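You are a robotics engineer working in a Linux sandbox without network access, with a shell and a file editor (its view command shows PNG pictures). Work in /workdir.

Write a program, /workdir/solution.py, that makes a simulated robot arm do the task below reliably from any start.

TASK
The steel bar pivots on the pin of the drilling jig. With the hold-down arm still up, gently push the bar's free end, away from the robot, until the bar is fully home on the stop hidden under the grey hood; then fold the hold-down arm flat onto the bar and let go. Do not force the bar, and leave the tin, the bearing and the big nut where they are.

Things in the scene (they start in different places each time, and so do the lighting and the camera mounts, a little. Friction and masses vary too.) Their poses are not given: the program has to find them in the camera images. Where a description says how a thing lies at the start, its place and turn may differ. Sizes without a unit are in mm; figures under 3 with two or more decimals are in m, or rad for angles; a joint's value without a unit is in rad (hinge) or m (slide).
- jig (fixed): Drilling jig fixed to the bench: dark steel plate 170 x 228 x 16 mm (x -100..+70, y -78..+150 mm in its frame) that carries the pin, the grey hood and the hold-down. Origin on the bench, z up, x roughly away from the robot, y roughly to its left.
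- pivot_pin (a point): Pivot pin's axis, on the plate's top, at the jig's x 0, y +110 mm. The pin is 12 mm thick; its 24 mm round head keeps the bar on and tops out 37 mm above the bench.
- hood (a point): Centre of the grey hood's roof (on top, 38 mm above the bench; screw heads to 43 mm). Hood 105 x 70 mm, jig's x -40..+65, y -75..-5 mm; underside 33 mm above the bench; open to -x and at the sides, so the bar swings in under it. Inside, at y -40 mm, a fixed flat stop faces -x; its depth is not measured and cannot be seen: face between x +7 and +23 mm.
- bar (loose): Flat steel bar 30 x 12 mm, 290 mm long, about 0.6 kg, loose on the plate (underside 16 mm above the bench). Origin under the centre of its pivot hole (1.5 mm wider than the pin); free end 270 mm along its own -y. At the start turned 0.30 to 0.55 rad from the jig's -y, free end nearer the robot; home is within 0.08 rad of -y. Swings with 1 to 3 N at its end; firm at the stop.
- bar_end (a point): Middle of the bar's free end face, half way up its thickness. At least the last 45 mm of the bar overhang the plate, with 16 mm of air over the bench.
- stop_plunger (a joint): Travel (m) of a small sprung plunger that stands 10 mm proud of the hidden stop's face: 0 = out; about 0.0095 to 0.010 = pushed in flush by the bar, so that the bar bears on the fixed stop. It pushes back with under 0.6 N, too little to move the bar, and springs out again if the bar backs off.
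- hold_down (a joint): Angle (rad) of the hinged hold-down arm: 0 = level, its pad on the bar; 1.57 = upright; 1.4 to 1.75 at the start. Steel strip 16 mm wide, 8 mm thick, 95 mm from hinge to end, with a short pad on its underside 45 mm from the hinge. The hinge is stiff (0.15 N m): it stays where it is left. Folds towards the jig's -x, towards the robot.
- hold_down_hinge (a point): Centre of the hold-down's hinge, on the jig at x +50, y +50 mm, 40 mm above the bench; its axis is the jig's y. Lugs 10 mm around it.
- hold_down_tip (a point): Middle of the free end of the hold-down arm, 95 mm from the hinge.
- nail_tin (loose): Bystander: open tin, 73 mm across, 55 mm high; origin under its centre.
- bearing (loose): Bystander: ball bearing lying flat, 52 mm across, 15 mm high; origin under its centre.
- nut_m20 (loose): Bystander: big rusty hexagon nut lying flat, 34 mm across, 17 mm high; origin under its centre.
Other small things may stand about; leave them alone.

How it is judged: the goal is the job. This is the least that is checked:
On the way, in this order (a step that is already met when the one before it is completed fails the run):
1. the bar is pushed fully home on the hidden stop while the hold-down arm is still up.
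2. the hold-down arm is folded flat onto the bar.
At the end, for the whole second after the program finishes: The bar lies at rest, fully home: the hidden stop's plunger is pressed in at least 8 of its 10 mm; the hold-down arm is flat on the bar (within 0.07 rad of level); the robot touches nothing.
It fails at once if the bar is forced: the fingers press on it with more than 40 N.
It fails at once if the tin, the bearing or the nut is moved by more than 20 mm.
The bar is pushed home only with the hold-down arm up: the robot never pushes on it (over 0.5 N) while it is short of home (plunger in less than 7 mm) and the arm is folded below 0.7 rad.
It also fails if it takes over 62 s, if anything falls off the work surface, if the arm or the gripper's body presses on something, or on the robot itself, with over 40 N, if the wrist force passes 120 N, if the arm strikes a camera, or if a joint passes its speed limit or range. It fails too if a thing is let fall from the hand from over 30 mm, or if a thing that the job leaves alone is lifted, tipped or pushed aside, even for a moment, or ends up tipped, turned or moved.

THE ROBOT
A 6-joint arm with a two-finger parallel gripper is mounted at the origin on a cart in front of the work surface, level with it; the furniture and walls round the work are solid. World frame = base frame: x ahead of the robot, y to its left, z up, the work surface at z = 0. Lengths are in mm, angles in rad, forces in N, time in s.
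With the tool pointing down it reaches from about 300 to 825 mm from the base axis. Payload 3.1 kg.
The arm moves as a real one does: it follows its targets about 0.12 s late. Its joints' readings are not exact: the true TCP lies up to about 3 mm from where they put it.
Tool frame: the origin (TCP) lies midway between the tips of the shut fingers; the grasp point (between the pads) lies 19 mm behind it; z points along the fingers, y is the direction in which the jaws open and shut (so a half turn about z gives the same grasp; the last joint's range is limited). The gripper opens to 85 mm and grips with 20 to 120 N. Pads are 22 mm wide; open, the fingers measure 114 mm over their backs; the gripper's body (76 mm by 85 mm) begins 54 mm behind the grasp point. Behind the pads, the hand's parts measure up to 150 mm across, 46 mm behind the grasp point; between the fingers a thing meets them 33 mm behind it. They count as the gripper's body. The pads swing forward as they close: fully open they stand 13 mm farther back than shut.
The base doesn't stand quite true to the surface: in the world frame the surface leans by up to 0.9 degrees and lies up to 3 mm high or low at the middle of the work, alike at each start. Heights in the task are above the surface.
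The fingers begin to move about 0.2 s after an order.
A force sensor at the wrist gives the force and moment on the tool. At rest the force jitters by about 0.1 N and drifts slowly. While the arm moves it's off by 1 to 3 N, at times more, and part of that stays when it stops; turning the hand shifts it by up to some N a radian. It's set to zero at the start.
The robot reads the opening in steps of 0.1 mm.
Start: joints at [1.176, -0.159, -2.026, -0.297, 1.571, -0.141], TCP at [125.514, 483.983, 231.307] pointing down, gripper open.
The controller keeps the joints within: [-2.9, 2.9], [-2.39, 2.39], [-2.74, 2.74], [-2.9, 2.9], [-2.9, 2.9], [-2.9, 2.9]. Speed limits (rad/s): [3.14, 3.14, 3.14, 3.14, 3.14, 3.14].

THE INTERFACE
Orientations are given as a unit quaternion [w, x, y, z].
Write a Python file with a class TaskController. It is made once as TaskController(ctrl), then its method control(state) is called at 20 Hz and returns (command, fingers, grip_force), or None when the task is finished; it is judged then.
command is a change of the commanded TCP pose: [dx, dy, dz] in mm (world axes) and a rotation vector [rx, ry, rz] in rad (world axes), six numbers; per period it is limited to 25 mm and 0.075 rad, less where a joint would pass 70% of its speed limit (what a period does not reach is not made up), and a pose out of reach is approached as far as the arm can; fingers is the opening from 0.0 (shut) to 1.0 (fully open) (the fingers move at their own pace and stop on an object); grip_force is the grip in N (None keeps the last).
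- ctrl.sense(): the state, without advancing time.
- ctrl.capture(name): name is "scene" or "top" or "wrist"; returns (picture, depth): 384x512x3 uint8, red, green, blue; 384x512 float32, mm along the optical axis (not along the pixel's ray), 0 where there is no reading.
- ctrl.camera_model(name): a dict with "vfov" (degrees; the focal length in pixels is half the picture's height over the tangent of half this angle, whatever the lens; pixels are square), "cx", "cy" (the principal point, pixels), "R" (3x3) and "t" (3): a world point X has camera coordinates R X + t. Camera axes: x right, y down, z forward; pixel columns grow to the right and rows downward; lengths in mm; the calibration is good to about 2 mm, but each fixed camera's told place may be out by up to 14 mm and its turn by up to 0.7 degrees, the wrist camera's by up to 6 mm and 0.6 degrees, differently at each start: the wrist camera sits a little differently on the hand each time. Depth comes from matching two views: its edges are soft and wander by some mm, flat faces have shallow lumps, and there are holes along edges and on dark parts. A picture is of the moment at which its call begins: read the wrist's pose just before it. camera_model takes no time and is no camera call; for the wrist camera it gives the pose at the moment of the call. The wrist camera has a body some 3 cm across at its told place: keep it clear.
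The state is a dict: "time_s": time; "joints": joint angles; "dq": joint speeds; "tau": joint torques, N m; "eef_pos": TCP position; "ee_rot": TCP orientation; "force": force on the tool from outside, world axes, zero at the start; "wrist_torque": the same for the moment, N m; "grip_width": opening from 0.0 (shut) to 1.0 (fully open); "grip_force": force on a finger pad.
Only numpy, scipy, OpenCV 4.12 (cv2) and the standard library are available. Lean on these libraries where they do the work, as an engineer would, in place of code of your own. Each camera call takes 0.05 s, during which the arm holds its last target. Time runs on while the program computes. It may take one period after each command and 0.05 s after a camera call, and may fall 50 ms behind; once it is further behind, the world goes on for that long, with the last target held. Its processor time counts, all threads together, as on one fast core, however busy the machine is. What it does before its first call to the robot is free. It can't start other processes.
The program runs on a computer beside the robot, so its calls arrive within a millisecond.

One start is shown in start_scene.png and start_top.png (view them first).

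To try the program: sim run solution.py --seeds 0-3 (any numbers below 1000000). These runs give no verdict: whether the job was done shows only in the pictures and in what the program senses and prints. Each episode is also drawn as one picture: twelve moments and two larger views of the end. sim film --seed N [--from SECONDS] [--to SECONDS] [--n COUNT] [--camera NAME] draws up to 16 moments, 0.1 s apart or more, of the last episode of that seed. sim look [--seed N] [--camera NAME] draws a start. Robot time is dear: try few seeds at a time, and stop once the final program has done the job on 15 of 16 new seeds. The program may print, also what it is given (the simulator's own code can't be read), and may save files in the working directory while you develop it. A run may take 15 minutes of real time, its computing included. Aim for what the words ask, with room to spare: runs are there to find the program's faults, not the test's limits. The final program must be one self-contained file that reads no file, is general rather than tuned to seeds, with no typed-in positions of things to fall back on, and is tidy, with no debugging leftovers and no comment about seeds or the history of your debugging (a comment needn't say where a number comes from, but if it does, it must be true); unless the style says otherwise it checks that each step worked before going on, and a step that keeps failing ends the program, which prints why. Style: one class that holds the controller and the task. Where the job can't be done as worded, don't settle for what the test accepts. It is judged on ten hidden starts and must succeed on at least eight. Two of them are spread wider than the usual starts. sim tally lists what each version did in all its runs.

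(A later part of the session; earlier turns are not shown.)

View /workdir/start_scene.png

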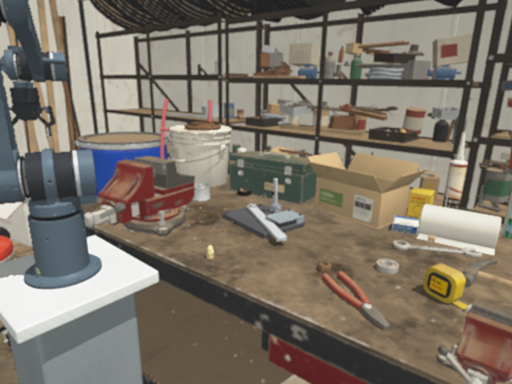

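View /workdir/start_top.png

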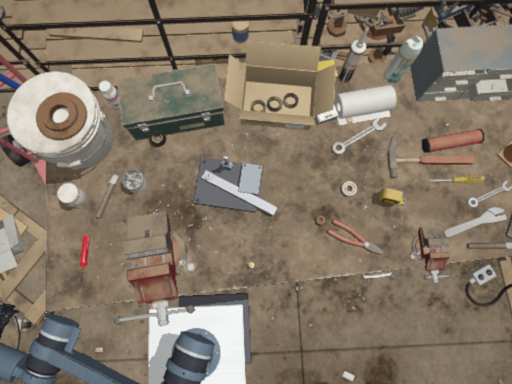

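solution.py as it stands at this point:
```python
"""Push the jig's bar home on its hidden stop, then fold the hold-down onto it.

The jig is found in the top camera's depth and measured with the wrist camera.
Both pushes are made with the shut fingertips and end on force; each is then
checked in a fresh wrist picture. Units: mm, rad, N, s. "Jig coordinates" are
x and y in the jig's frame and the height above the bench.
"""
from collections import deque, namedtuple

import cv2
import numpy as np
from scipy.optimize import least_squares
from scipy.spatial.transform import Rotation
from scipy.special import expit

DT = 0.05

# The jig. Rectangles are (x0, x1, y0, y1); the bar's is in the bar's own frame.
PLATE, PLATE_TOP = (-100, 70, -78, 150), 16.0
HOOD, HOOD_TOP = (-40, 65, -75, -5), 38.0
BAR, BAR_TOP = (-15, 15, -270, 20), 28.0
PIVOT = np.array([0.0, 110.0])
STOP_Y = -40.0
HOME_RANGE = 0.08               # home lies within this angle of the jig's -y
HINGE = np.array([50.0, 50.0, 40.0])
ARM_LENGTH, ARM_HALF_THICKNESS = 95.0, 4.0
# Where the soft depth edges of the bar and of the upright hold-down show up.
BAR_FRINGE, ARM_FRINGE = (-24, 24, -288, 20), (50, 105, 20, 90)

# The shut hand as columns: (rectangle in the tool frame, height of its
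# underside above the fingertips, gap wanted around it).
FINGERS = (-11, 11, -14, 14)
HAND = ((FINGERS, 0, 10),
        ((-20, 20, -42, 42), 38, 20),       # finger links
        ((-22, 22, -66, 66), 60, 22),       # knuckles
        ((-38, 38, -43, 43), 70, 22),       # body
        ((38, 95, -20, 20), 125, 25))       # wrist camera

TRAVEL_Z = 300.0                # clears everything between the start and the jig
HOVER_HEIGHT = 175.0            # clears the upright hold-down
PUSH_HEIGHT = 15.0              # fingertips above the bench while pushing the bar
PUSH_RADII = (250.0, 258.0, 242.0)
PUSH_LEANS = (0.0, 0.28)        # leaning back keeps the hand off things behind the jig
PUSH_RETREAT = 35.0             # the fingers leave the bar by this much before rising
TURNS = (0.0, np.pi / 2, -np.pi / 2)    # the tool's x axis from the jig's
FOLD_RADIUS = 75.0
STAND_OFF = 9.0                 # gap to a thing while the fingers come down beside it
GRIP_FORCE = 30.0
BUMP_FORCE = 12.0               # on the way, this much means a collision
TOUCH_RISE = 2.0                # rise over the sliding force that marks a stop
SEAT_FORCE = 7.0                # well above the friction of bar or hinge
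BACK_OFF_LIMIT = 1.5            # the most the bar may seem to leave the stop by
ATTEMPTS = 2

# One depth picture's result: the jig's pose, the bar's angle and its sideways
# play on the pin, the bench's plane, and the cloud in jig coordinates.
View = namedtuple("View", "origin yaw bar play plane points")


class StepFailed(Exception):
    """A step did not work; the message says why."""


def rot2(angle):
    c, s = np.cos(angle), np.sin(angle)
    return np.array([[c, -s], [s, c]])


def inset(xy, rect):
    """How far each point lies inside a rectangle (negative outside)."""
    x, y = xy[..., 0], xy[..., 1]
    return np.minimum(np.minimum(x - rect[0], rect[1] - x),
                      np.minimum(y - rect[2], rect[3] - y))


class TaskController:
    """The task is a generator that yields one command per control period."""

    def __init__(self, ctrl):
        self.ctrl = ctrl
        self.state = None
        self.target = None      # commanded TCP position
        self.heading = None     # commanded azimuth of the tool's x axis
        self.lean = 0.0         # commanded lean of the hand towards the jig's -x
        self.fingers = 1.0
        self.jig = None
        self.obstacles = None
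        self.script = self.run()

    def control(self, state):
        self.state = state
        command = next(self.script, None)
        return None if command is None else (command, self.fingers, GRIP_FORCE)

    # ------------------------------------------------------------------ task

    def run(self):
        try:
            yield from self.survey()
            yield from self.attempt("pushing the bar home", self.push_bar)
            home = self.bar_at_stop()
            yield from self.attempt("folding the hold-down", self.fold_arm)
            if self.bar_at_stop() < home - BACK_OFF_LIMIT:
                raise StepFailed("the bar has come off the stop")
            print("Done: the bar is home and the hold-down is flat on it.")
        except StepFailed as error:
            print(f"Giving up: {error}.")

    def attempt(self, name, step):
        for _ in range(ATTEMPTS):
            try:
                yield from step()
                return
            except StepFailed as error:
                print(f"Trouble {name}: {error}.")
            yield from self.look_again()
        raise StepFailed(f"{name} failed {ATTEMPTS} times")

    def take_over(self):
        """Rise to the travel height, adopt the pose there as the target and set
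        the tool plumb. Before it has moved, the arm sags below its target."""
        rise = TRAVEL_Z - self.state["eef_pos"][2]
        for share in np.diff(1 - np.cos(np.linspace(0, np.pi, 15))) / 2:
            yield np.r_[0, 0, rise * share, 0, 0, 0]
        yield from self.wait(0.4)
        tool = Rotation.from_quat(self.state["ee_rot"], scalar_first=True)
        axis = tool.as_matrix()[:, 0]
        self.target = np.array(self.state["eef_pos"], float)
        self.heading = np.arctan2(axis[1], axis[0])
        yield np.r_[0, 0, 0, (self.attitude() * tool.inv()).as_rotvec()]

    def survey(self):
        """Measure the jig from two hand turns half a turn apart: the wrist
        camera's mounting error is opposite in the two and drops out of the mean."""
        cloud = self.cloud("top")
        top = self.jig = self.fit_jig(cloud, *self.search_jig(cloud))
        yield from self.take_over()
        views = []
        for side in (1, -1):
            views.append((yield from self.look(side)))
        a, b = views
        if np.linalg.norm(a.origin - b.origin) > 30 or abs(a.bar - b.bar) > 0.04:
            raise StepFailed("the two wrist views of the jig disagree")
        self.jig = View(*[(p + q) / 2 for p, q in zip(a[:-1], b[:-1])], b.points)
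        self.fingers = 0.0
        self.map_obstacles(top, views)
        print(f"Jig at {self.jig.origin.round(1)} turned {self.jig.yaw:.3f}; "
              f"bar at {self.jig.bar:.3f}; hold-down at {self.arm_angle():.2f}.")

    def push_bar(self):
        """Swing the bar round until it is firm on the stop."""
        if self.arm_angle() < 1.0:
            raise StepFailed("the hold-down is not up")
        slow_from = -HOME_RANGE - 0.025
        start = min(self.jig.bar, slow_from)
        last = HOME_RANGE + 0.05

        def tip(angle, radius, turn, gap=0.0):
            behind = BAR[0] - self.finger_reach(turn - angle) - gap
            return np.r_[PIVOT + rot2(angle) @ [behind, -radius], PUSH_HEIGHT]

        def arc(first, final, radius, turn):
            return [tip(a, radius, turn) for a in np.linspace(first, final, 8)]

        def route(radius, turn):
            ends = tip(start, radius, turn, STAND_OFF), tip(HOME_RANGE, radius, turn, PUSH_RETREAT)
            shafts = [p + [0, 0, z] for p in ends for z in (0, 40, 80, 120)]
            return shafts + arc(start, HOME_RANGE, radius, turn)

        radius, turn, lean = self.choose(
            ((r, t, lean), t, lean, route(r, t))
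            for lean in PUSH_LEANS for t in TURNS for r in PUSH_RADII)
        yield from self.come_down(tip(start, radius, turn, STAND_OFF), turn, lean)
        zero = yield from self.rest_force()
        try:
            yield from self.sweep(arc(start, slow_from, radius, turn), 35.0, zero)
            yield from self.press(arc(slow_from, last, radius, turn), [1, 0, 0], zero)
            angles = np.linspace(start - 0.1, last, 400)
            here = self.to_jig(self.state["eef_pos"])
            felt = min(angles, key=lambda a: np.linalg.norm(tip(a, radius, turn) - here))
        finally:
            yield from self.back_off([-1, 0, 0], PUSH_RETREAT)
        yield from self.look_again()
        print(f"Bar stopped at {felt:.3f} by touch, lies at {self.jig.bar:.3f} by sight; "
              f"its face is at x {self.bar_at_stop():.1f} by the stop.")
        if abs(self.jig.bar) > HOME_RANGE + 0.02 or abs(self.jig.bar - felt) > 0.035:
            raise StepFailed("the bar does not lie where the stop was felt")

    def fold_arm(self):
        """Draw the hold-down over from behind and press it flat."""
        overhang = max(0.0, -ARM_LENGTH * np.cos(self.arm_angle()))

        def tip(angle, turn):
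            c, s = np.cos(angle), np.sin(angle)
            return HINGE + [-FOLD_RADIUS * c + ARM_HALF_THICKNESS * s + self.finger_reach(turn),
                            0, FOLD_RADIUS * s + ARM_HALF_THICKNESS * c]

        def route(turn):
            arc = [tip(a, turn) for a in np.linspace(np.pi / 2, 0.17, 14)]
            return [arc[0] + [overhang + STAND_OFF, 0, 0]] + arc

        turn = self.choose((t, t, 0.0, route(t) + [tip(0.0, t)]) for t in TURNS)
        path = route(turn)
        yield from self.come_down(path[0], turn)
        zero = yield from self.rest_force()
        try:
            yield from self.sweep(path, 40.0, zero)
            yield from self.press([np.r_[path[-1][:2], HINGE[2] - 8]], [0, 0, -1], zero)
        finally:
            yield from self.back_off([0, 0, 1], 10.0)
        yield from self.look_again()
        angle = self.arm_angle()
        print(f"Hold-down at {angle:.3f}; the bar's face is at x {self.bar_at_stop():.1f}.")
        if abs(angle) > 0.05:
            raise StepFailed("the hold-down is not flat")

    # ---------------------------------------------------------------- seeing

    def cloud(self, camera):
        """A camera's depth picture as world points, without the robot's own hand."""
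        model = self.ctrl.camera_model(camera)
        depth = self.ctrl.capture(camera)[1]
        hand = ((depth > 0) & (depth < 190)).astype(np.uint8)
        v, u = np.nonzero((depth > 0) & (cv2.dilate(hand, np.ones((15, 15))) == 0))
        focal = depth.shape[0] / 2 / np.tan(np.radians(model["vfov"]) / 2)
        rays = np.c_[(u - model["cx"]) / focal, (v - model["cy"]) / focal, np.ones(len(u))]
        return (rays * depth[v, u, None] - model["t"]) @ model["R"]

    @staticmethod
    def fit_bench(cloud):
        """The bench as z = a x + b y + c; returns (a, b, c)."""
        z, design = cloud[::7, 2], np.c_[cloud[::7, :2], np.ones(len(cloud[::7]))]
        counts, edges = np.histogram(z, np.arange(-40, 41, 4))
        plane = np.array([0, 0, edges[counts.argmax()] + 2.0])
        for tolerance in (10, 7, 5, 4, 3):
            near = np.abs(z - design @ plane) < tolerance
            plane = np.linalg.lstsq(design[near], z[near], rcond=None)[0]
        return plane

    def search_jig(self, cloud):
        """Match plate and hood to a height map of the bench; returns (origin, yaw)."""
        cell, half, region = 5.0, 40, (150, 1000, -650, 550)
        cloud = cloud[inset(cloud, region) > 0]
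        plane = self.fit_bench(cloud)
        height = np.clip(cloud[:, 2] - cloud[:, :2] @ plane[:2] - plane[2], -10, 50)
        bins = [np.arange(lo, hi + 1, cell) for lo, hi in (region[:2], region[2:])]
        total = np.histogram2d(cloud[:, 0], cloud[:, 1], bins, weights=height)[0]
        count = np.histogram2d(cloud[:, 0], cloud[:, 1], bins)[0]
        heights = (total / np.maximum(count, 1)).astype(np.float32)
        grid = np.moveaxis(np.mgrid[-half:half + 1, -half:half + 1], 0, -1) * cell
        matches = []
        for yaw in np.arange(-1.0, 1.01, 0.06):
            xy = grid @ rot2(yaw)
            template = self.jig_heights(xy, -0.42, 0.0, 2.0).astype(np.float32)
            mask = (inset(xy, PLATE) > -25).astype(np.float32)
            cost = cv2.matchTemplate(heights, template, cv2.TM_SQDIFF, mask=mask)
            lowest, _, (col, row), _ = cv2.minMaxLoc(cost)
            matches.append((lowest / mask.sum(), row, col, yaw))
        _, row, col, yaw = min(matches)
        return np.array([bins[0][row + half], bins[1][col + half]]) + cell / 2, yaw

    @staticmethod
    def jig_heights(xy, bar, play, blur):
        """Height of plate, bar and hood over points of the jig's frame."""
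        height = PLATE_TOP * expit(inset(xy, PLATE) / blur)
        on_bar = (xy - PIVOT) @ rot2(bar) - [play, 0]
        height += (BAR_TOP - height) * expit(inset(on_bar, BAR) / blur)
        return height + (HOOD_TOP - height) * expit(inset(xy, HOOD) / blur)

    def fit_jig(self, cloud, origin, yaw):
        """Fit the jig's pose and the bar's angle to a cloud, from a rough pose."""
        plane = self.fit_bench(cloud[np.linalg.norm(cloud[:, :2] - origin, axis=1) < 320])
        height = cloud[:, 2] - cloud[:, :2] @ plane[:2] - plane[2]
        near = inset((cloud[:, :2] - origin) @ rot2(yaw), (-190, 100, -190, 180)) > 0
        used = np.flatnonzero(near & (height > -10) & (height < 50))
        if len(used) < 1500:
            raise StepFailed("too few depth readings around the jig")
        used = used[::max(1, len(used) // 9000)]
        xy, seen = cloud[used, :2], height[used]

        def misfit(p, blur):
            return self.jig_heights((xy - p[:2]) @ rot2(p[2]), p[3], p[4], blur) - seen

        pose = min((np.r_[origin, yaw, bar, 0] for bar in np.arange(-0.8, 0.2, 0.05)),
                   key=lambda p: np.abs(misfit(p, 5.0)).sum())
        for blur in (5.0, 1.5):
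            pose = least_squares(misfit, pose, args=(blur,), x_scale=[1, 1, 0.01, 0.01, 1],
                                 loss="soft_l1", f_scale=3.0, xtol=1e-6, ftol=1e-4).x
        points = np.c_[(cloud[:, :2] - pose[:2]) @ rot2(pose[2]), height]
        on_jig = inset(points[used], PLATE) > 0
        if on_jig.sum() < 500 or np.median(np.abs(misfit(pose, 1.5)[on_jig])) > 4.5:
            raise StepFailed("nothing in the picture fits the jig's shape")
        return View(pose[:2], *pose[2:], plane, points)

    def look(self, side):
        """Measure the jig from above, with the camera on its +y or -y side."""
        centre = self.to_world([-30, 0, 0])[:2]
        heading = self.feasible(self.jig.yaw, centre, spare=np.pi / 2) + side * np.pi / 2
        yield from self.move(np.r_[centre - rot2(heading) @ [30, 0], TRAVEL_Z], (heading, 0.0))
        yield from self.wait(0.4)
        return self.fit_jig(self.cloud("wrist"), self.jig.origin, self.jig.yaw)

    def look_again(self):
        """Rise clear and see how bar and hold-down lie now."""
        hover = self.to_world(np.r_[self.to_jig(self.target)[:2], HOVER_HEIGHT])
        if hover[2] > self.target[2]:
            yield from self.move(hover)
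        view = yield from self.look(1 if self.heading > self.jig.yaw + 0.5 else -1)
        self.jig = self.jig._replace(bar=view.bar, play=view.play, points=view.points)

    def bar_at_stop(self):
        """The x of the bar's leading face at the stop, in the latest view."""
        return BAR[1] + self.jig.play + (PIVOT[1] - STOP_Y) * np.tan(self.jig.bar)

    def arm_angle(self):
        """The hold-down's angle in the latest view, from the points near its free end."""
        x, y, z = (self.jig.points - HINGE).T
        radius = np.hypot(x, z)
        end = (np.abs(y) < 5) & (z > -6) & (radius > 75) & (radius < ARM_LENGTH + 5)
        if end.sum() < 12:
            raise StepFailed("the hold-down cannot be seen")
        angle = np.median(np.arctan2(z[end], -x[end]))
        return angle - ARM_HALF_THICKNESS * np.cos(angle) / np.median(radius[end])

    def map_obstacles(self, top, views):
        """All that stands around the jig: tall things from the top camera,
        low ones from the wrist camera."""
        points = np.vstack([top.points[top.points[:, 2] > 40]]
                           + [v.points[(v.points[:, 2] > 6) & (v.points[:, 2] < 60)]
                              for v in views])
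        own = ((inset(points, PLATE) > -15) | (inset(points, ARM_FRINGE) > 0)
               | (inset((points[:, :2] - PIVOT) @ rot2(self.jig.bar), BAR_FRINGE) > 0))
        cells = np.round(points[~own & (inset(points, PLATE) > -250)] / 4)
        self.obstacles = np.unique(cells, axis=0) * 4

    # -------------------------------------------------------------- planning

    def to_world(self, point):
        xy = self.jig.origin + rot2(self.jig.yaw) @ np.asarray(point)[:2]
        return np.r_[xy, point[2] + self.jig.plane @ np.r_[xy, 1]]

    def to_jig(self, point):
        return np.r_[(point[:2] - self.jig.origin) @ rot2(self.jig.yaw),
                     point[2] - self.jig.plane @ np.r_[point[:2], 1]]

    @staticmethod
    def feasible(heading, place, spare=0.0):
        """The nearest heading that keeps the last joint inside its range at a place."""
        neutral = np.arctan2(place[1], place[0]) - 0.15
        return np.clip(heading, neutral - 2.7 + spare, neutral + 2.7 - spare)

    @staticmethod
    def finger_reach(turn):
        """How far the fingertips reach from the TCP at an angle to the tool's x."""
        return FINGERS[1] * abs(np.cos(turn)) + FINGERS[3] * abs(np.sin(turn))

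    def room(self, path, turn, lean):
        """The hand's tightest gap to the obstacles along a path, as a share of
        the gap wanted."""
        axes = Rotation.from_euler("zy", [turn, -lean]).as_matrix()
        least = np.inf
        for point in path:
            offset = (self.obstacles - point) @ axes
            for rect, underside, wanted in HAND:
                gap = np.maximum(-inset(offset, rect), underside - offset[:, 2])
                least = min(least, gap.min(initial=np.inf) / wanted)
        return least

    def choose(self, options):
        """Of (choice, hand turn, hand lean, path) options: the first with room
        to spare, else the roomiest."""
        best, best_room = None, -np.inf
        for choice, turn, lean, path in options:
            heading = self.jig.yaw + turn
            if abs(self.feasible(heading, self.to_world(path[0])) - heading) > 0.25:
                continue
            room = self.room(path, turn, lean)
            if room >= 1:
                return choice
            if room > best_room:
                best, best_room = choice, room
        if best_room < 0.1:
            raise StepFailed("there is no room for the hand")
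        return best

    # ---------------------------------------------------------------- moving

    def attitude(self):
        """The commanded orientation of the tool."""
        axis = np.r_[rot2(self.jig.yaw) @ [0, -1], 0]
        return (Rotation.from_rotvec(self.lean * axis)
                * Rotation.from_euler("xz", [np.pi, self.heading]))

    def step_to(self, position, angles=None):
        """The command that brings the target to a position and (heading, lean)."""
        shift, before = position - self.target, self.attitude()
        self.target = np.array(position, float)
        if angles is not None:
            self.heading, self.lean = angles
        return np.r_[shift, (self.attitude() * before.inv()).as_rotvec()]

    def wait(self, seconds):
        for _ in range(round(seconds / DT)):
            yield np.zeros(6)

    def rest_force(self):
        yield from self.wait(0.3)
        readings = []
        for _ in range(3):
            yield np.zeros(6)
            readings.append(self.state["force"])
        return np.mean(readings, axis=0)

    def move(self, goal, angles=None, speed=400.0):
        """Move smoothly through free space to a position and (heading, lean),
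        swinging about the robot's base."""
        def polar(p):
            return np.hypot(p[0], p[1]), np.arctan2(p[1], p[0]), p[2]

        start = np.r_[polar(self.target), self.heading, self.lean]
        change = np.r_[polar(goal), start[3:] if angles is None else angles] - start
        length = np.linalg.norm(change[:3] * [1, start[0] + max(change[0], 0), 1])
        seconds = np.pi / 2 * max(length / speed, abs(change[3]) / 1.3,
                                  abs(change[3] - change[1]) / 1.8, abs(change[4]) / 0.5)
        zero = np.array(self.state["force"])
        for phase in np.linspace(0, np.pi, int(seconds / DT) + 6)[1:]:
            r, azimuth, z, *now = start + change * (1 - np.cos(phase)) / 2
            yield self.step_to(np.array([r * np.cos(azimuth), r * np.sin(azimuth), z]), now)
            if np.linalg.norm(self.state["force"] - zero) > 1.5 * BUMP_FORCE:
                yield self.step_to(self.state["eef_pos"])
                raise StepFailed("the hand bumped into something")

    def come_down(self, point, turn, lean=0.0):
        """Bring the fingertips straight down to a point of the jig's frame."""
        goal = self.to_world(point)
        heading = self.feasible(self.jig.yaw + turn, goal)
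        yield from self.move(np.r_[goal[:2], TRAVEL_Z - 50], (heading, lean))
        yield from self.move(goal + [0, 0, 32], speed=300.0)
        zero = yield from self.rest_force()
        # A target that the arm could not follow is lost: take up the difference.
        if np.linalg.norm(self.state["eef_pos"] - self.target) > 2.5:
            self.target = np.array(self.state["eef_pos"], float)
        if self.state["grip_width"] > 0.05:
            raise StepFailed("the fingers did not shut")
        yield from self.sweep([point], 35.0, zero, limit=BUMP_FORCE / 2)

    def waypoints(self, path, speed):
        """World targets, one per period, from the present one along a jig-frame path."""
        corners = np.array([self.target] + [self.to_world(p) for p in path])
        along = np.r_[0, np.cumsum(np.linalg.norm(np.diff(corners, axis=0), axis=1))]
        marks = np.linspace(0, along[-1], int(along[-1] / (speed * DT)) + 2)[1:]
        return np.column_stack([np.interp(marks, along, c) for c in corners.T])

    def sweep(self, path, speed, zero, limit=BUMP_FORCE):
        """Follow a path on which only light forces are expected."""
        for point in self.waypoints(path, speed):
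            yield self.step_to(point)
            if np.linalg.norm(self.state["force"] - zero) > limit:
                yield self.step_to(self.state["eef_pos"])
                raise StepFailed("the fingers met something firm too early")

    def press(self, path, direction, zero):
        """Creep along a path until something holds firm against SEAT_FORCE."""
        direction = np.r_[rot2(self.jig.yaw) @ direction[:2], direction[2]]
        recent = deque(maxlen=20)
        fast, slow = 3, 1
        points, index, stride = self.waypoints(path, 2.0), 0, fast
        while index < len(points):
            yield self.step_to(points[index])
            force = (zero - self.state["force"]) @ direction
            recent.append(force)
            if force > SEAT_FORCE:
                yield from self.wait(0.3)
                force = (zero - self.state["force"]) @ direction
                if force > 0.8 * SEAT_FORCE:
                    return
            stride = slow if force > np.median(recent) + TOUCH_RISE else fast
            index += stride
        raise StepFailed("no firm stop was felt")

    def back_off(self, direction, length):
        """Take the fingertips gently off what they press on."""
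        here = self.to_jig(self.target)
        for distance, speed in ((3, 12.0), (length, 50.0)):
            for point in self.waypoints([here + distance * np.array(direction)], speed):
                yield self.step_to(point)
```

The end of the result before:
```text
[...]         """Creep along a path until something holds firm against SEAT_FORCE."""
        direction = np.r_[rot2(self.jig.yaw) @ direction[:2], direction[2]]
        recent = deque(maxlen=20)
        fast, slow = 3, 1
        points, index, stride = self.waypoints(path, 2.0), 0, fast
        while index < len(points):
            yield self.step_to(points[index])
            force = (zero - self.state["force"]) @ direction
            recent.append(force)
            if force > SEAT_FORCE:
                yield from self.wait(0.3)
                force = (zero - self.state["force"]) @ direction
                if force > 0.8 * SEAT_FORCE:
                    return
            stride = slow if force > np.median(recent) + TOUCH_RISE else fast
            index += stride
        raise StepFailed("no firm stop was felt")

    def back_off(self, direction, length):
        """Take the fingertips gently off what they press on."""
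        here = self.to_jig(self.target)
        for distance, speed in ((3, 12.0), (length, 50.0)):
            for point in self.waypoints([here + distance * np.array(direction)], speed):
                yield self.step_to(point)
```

```bash
cd /workdir; python3 - <<'E'
s=open('solution.py').read()
def rep(a,b):
    global s
    assert s.count(a)==1,a
    s=s.replace(a,b)
rep('''        neutral = np.arctan2(place[1], place[0]) - 0.15
''','''        neutral = np.arctan2(place[1], place[0]) - 0.15     # heading with that joint near zero
''')
rep('''        fast, slow = 3, 1
''','''        fast, slow = 3, 1       # strides over 2 mm/s waypoints: slow once the force rises
''')
rep('''            ends = tip(start, radius, turn, STAND_OFF), tip(HOME_RANGE, radius, turn, PUSH_RETREAT)
''','''            """The whole way of the fingertips: down, round with the bar, and up."""
            ends = (tip(start, radius, turn, STAND_OFF),
                    tip(HOME_RANGE, radius, turn, PUSH_RETREAT))
''')
rep('''            behind = BAR[0]''','''            """The TCP with the fingers `gap` behind the bar at an angle."""
            behind = BAR[0]''')
rep('''            c, s = np.cos(angle), np.sin(angle)
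            return HINGE''','''            """The TCP with the fingertips' edge on the hold-down's back at an angle."""
            c, s = np.cos(angle), np.sin(angle)
            return HINGE''')
open('solution.py','w').write(s)
E
sim run solution.py --seeds 300-307 | grep -v drawn
```

```text
seed 300: ran (45.92 s, 1.17 s of it while the program computed)
  peaks (forces smoothed over 0.04 s; joint_speed as a share of its limit): {'wrist_N': 11.28, 'joint_speed': 0.43}
  printed:
    Jig at [ 565.7 -271.6] turned -0.553; bar at -0.436; hold-down at 1.68.
    Bar stopped at 0.021 by touch, lies at 0.031 by sight; its face is at x 18.9 by the stop.
    Hold-down at -0.013; the bar's face is at x 19.0.
    Done: the bar is home and the hold-down is flat on it.
seed 301: ran (47.41 s, 1.36 s of it while the program computed)
  peaks (forces smoothed over 0.04 s; joint_speed as a share of its limit): {'wrist_N': 13.37, 'joint_speed': 0.41}
  printed:
    Jig at [ 584.1 -253.5] turned 0.395; bar at -0.419; hold-down at 1.72.
    Bar stopped at 0.040 by touch, lies at 0.043 by sight; its face is at x 21.1 by the stop.
    Hold-down at -0.013; the bar's face is at x 20.9.
    Done: the bar is home and the hold-down is flat on it.
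seed 302: ran (40.83 s, 0.93 s of it while the program computed)
  peaks (forces smoothed over 0.04 s; joint_speed as a share of its limit): {'wrist_N': 11.56, 'joint_speed': 0.44}
  printed:
    Jig at [ 533.5 -109.4] turned -0.101; bar at -0.312; hold-down at 1.50.
    Bar stopped at -0.037 by touch, lies at -0.034 by sight; its face is at x 9.9 by the stop.
    Hold-down at -0.013; the bar's face is at x 10.3.
    Done: the bar is home and the hold-down is flat on it.
seed 303: ran (46.11 s, 0.91 s of it while the program computed)
  peaks (forces smoothed over 0.04 s; joint_speed as a share of its limit): {'wrist_N': 15.96, 'joint_speed': 0.42}
  printed:
    Jig at [ 629.5 -122.6] turned -0.019; bar at -0.501; hold-down at 1.69.
    Bar stopped at 0.029 by touch, lies at 0.035 by sight; its face is at x 20.0 by the stop.
    Hold-down at -0.010; the bar's face is at x 20.1.
    Done: the bar is home and the hold-down is flat on it.
seed 304: ran (41.78 s, 0.47 s of it while the program computed)
  peaks (forces smoothed over 0.04 s; joint_speed as a share of its limit): {'wrist_N': 16.22, 'joint_speed': 0.44}
  printed:
    Jig at [ 536.6 -113.5] turned 0.217; bar at -0.553; hold-down at 1.50.
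    Bar stopped at -0.037 by touch, lies at -0.030 by sight; its face is at x 10.4 by the stop.
    Hold-down at -0.016; the bar's face is at x 10.6.
    Done: the bar is home and the hold-down is flat on it.
seed 305: ran (41.36 s, 0.51 s of it while the program computed)
  peaks (forces smoothed over 0.04 s; joint_speed as a share of its limit): {'wrist_N': 13.0, 'joint_speed': 0.43}
  printed:
    Jig at [ 584.9 -203.9] turned -0.370; bar at -0.479; hold-down at 1.46.
    Bar stopped at -0.055 by touch, lies at -0.038 by sight; its face is at x 8.2 by the stop.
    Hold-down at -0.015; the bar's face is at x 8.4.
    Done: the bar is home and the hold-down is flat on it.
seed 306: ran (44.14 s, 0.54 s of it while the program computed)
  peaks (forces smoothed over 0.04 s; joint_speed as a share of its limit): {'wrist_N': 17.57, 'joint_speed': 0.42}
  printed:
    Jig at [560.4 -65. ] turned 0.671; bar at -0.313; hold-down at 1.54.
    Bar stopped at 0.050 by touch, lies at 0.053 by sight; its face is at x 22.8 by the stop.
    Hold-down at -0.009; the bar's face is at x 22.5.
    Done: the bar is home and the hold-down is flat on it.
seed 307: ran (43.8 s, 0.95 s of it while the program computed)
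  peaks (forces smoothed over 0.04 s; joint_speed as a share of its limit): {'wrist_N': 12.72, 'joint_speed': 0.42}
  printed:
    Jig at [ 655.2 -215.5] turned 0.239; bar at -0.325; hold-down at 1.54.
    Bar stopped at -0.023 by touch, lies at -0.024 by sight; its face is at x 11.2 by the stop.
    Hold-down at -0.017; the bar's face is at x 11.2.
    Done: the bar is home and the hold-down is flat on it.
8 run
```

```bash
cd /workdir; sim run solution.py --seeds 308-315 | grep -v drawn; sim tally; python3 - <<'E'
import cv2,glob,numpy as np
ims=[]
for s in range(300,316):
    im=cv2.imread(glob.glob('/workdir/pics/film_*_%d.png'%s)[0]); ims.append(cv2.resize(im[675:,:600],(440,330),interpolation=cv2.INTER_AREA))
cv2.imwrite('/workdir/dev/a.png',np.vstack([np.hstack(ims[i*4:i*4+4]) for i in range(4)]))
E
```

View /workdir/dev/a.png

```text
seed 308: ran (45.17 s, 1.42 s of it while the program computed)
  peaks (forces smoothed over 0.04 s; joint_speed as a share of its limit): {'wrist_N': 13.99, 'joint_speed': 0.41}
  printed:
    Jig at [ 610.  -250.8] turned 0.102; bar at -0.452; hold-down at 1.68.
    Bar stopped at -0.029 by touch, lies at -0.025 by sight; its face is at x 11.1 by the stop.
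    Hold-down at -0.015; the bar's face is at x 11.0.
    Done: the bar is home and the hold-down is flat on it.
seed 309: ran (42.13 s, 1.02 s of it while the program computed)
  peaks (forces smoothed over 0.04 s; joint_speed as a share of its limit): {'wrist_N': 17.64, 'joint_speed': 0.43}
  printed:
    Jig at [ 503.5 -147. ] turned 0.277; bar at -0.371; hold-down at 1.70.
    Bar stopped at -0.028 by touch, lies at -0.023 by sight; its face is at x 10.7 by the stop.
    Hold-down at -0.014; the bar's face is at x 11.2.
    Done: the bar is home and the hold-down is flat on it.
seed 310: ran (44.49 s, 1.44 s of it while the program computed)
  peaks (forces smoothed over 0.04 s; joint_speed as a share of its limit): {'wrist_N': 14.62, 'joint_speed': 0.42}
  printed:
    Jig at [ 661.5 -119.9] turned 0.343; bar at -0.430; hold-down at 1.57.
    Bar stopped at -0.014 by touch, lies at -0.022 by sight; its face is at x 11.9 by the stop.
    Hold-down at -0.010; the bar's face is at x 10.6.
    Done: the bar is home and the hold-down is flat on it.
seed 311: ran (40.48 s, 1.27 s of it while the program computed)
  peaks (forces smoothed over 0.04 s; joint_speed as a share of its limit): {'wrist_N': 14.42, 'joint_speed': 0.42}
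  printed:
    Jig at [569.  -58.2] turned 0.614; bar at -0.315; hold-down at 1.49.
    Bar stopped at -0.041 by touch, lies at -0.037 by sight; its face is at x 10.0 by the stop.
    Hold-down at -0.009; the bar's face is at x 9.3.
    Done: the bar is home and the hold-down is flat on it.
seed 312: ran (44.28 s, 0.97 s of it while the program computed)
  peaks (forces smoothed over 0.04 s; joint_speed as a share of its limit): {'wrist_N': 13.75, 'joint_speed': 0.44}
  printed:
    Jig at [ 513.1 -190.6] turned -0.349; bar at -0.467; hold-down at 1.53.
    Bar stopped at -0.003 by touch, lies at 0.011 by sight; its face is at x 16.5 by the stop.
    Hold-down at -0.018; the bar's face is at x 16.5.
    Done: the bar is home and the hold-down is flat on it.
seed 313: ran (44.62 s, 0.67 s of it while the program computed)
  peaks (forces smoothed over 0.04 s; joint_speed as a share of its limit): {'wrist_N': 14.6, 'joint_speed': 0.43}
  printed:
    Jig at [ 626.4 -150.1] turned -0.235; bar at -0.495; hold-down at 1.56.
    Bar stopped at -0.001 by touch, lies at 0.016 by sight; its face is at x 17.2 by the stop.
    Hold-down at -0.013; the bar's face is at x 17.4.
    Done: the bar is home and the hold-down is flat on it.
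seed 314: ran (41.95 s, 0.6 s of it while the program computed)
  peaks (forces smoothed over 0.04 s; joint_speed as a share of its limit): {'wrist_N': 13.99, 'joint_speed': 0.43}
  printed:
    Jig at [ 593.4 -123.2] turned 0.239; bar at -0.376; hold-down at 1.63.
    Bar stopped at -0.040 by touch, lies at -0.039 by sight; its face is at x 8.5 by the stop.
    Hold-down at -0.010; the bar's face is at x 8.6.
    Done: the bar is home and the hold-down is flat on it.
seed 315: ran (44.94 s, 0.64 s of it while the program computed)
  peaks (forces smoothed over 0.04 s; joint_speed as a share of its limit): {'wrist_N': 15.49, 'joint_speed': 0.43}
  printed:
    Jig at [ 565.7 -170.9] turned 0.120; bar at -0.354; hold-down at 1.66.
    Bar stopped at 0.047 by touch, lies at 0.057 by sight; its face is at x 23.2 by the stop.
    Hold-down at -0.014; the bar's face is at x 23.0.
    Done: the bar is home and the hold-down is flat on it.
8 run
version 1, dev/probe.py: 4 runs, on seeds 0-3; peak wrist force 0 N, highest fall 0 mm, largest shift of a thing to be left alone 0 mm
version 2, dev/p2.py: 3 runs, on seeds 1,11,25; peak wrist force 2 N, highest fall 0 mm, largest shift of a thing to be left alone 0 mm
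version 3, dev/wrap.py: 2 runs, on seeds 1,25; peak wrist force 16 N, highest fall 0 mm, largest shift of a thing to be left alone 0 mm
version 4, dev/wrap.py: 3 runs, on seeds 11,24,100; peak wrist force 16 N, highest fall 0 mm, largest shift of a thing to be left alone 0 mm
version 5, dev/force.py: 2 runs, on seeds 11,24; peak wrist force 15 N, highest fall 0 mm, largest shift of a thing to be left alone 0 mm
version 6, solution.py: 8 runs, on seeds 200-207; peak wrist force 16 N, highest fall 0 mm, largest shift of a thing to be left alone 0 mm
version 7, dev/wrap.py: 1 runs, on seeds 203; peak wrist force 3 N, highest fall 0 mm, largest shift of a thing to be left alone 0 mm
version 8, dev/wrap.py: 1 runs, on seeds 203; peak wrist force 14 N, highest fall 0 mm, largest shift of a thing to be left alone 0 mm
version 9, solution.py as it stands: 16 runs, on seeds 300-315; peak wrist force 18 N, highest fall 0 mm, largest shift of a thing to be left alone 0 mm
```

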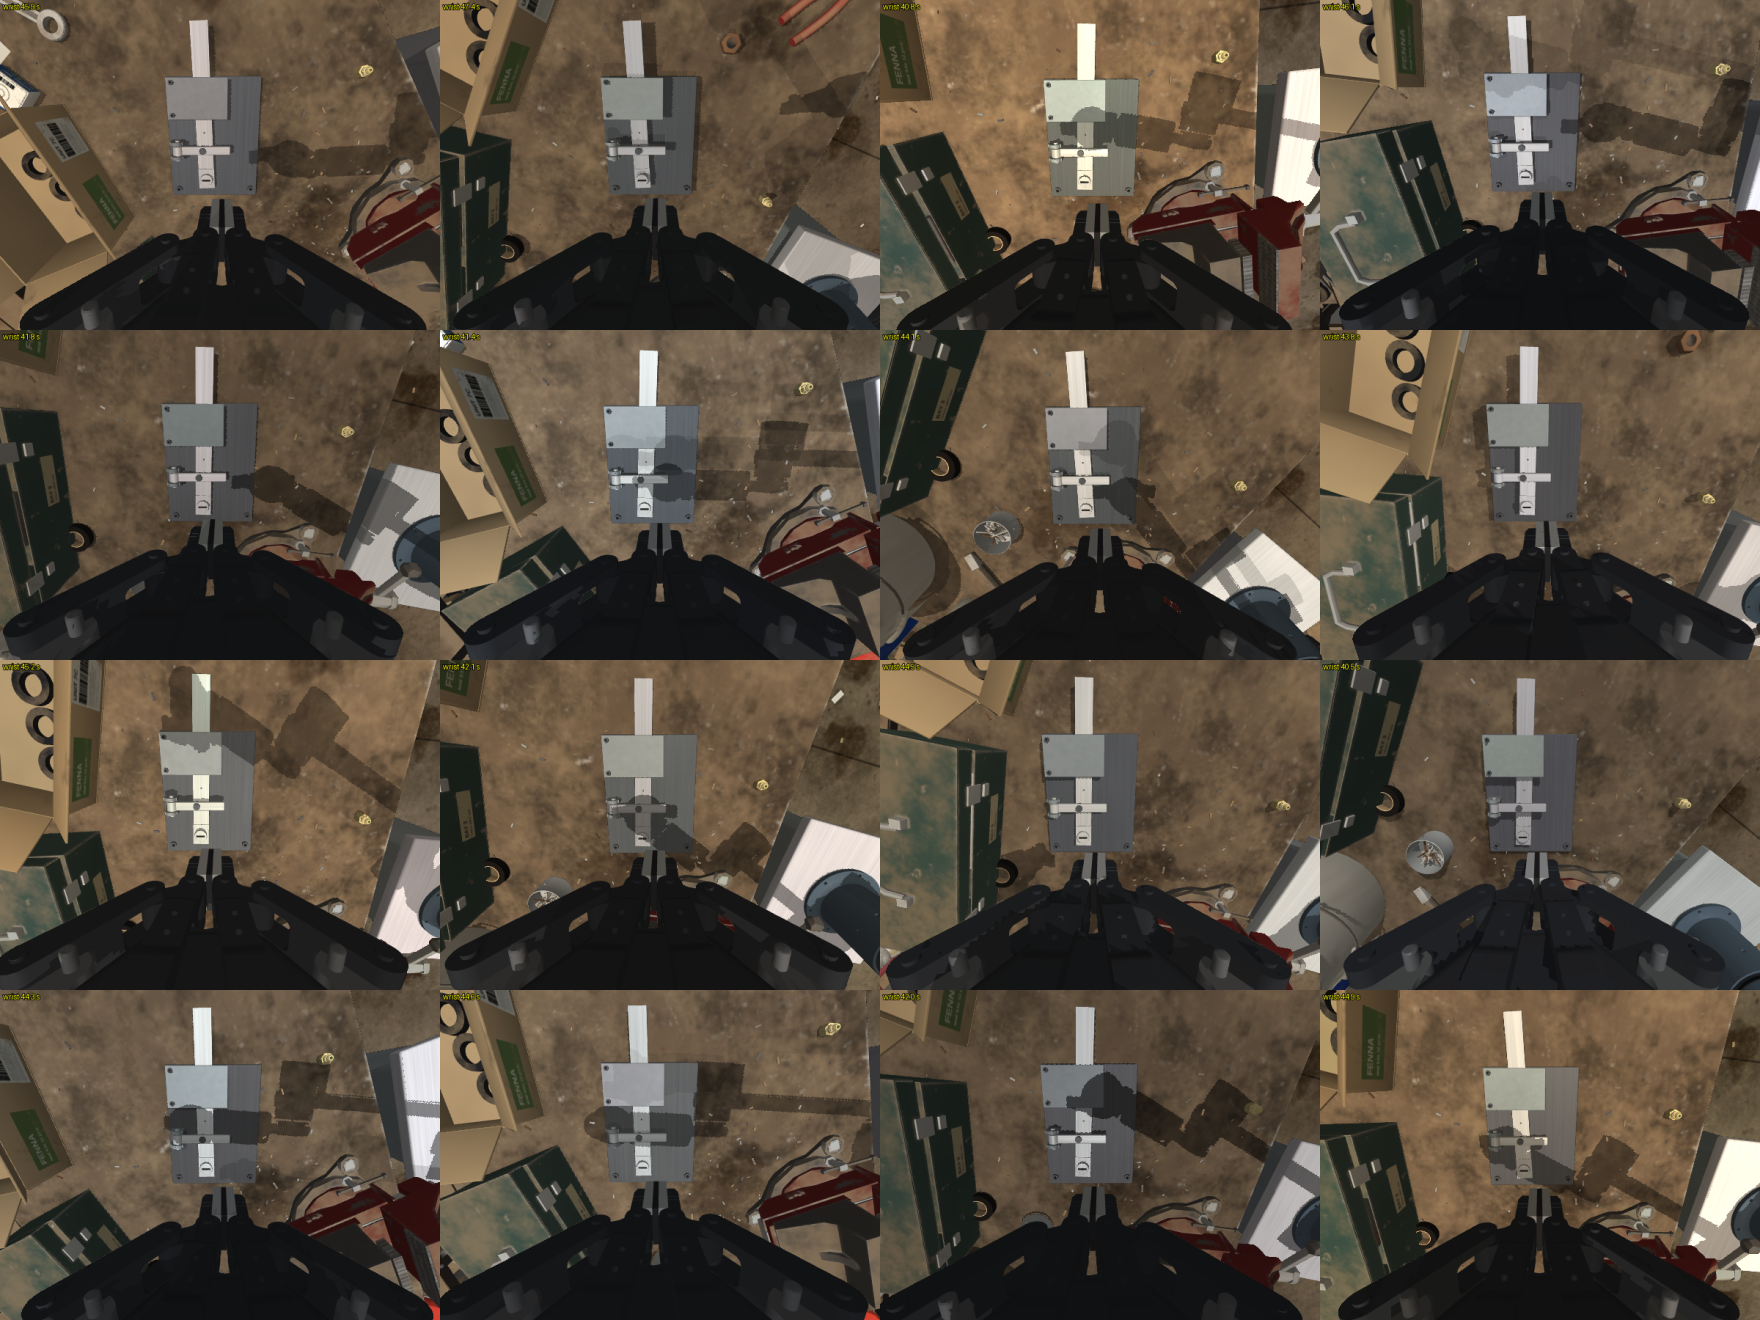

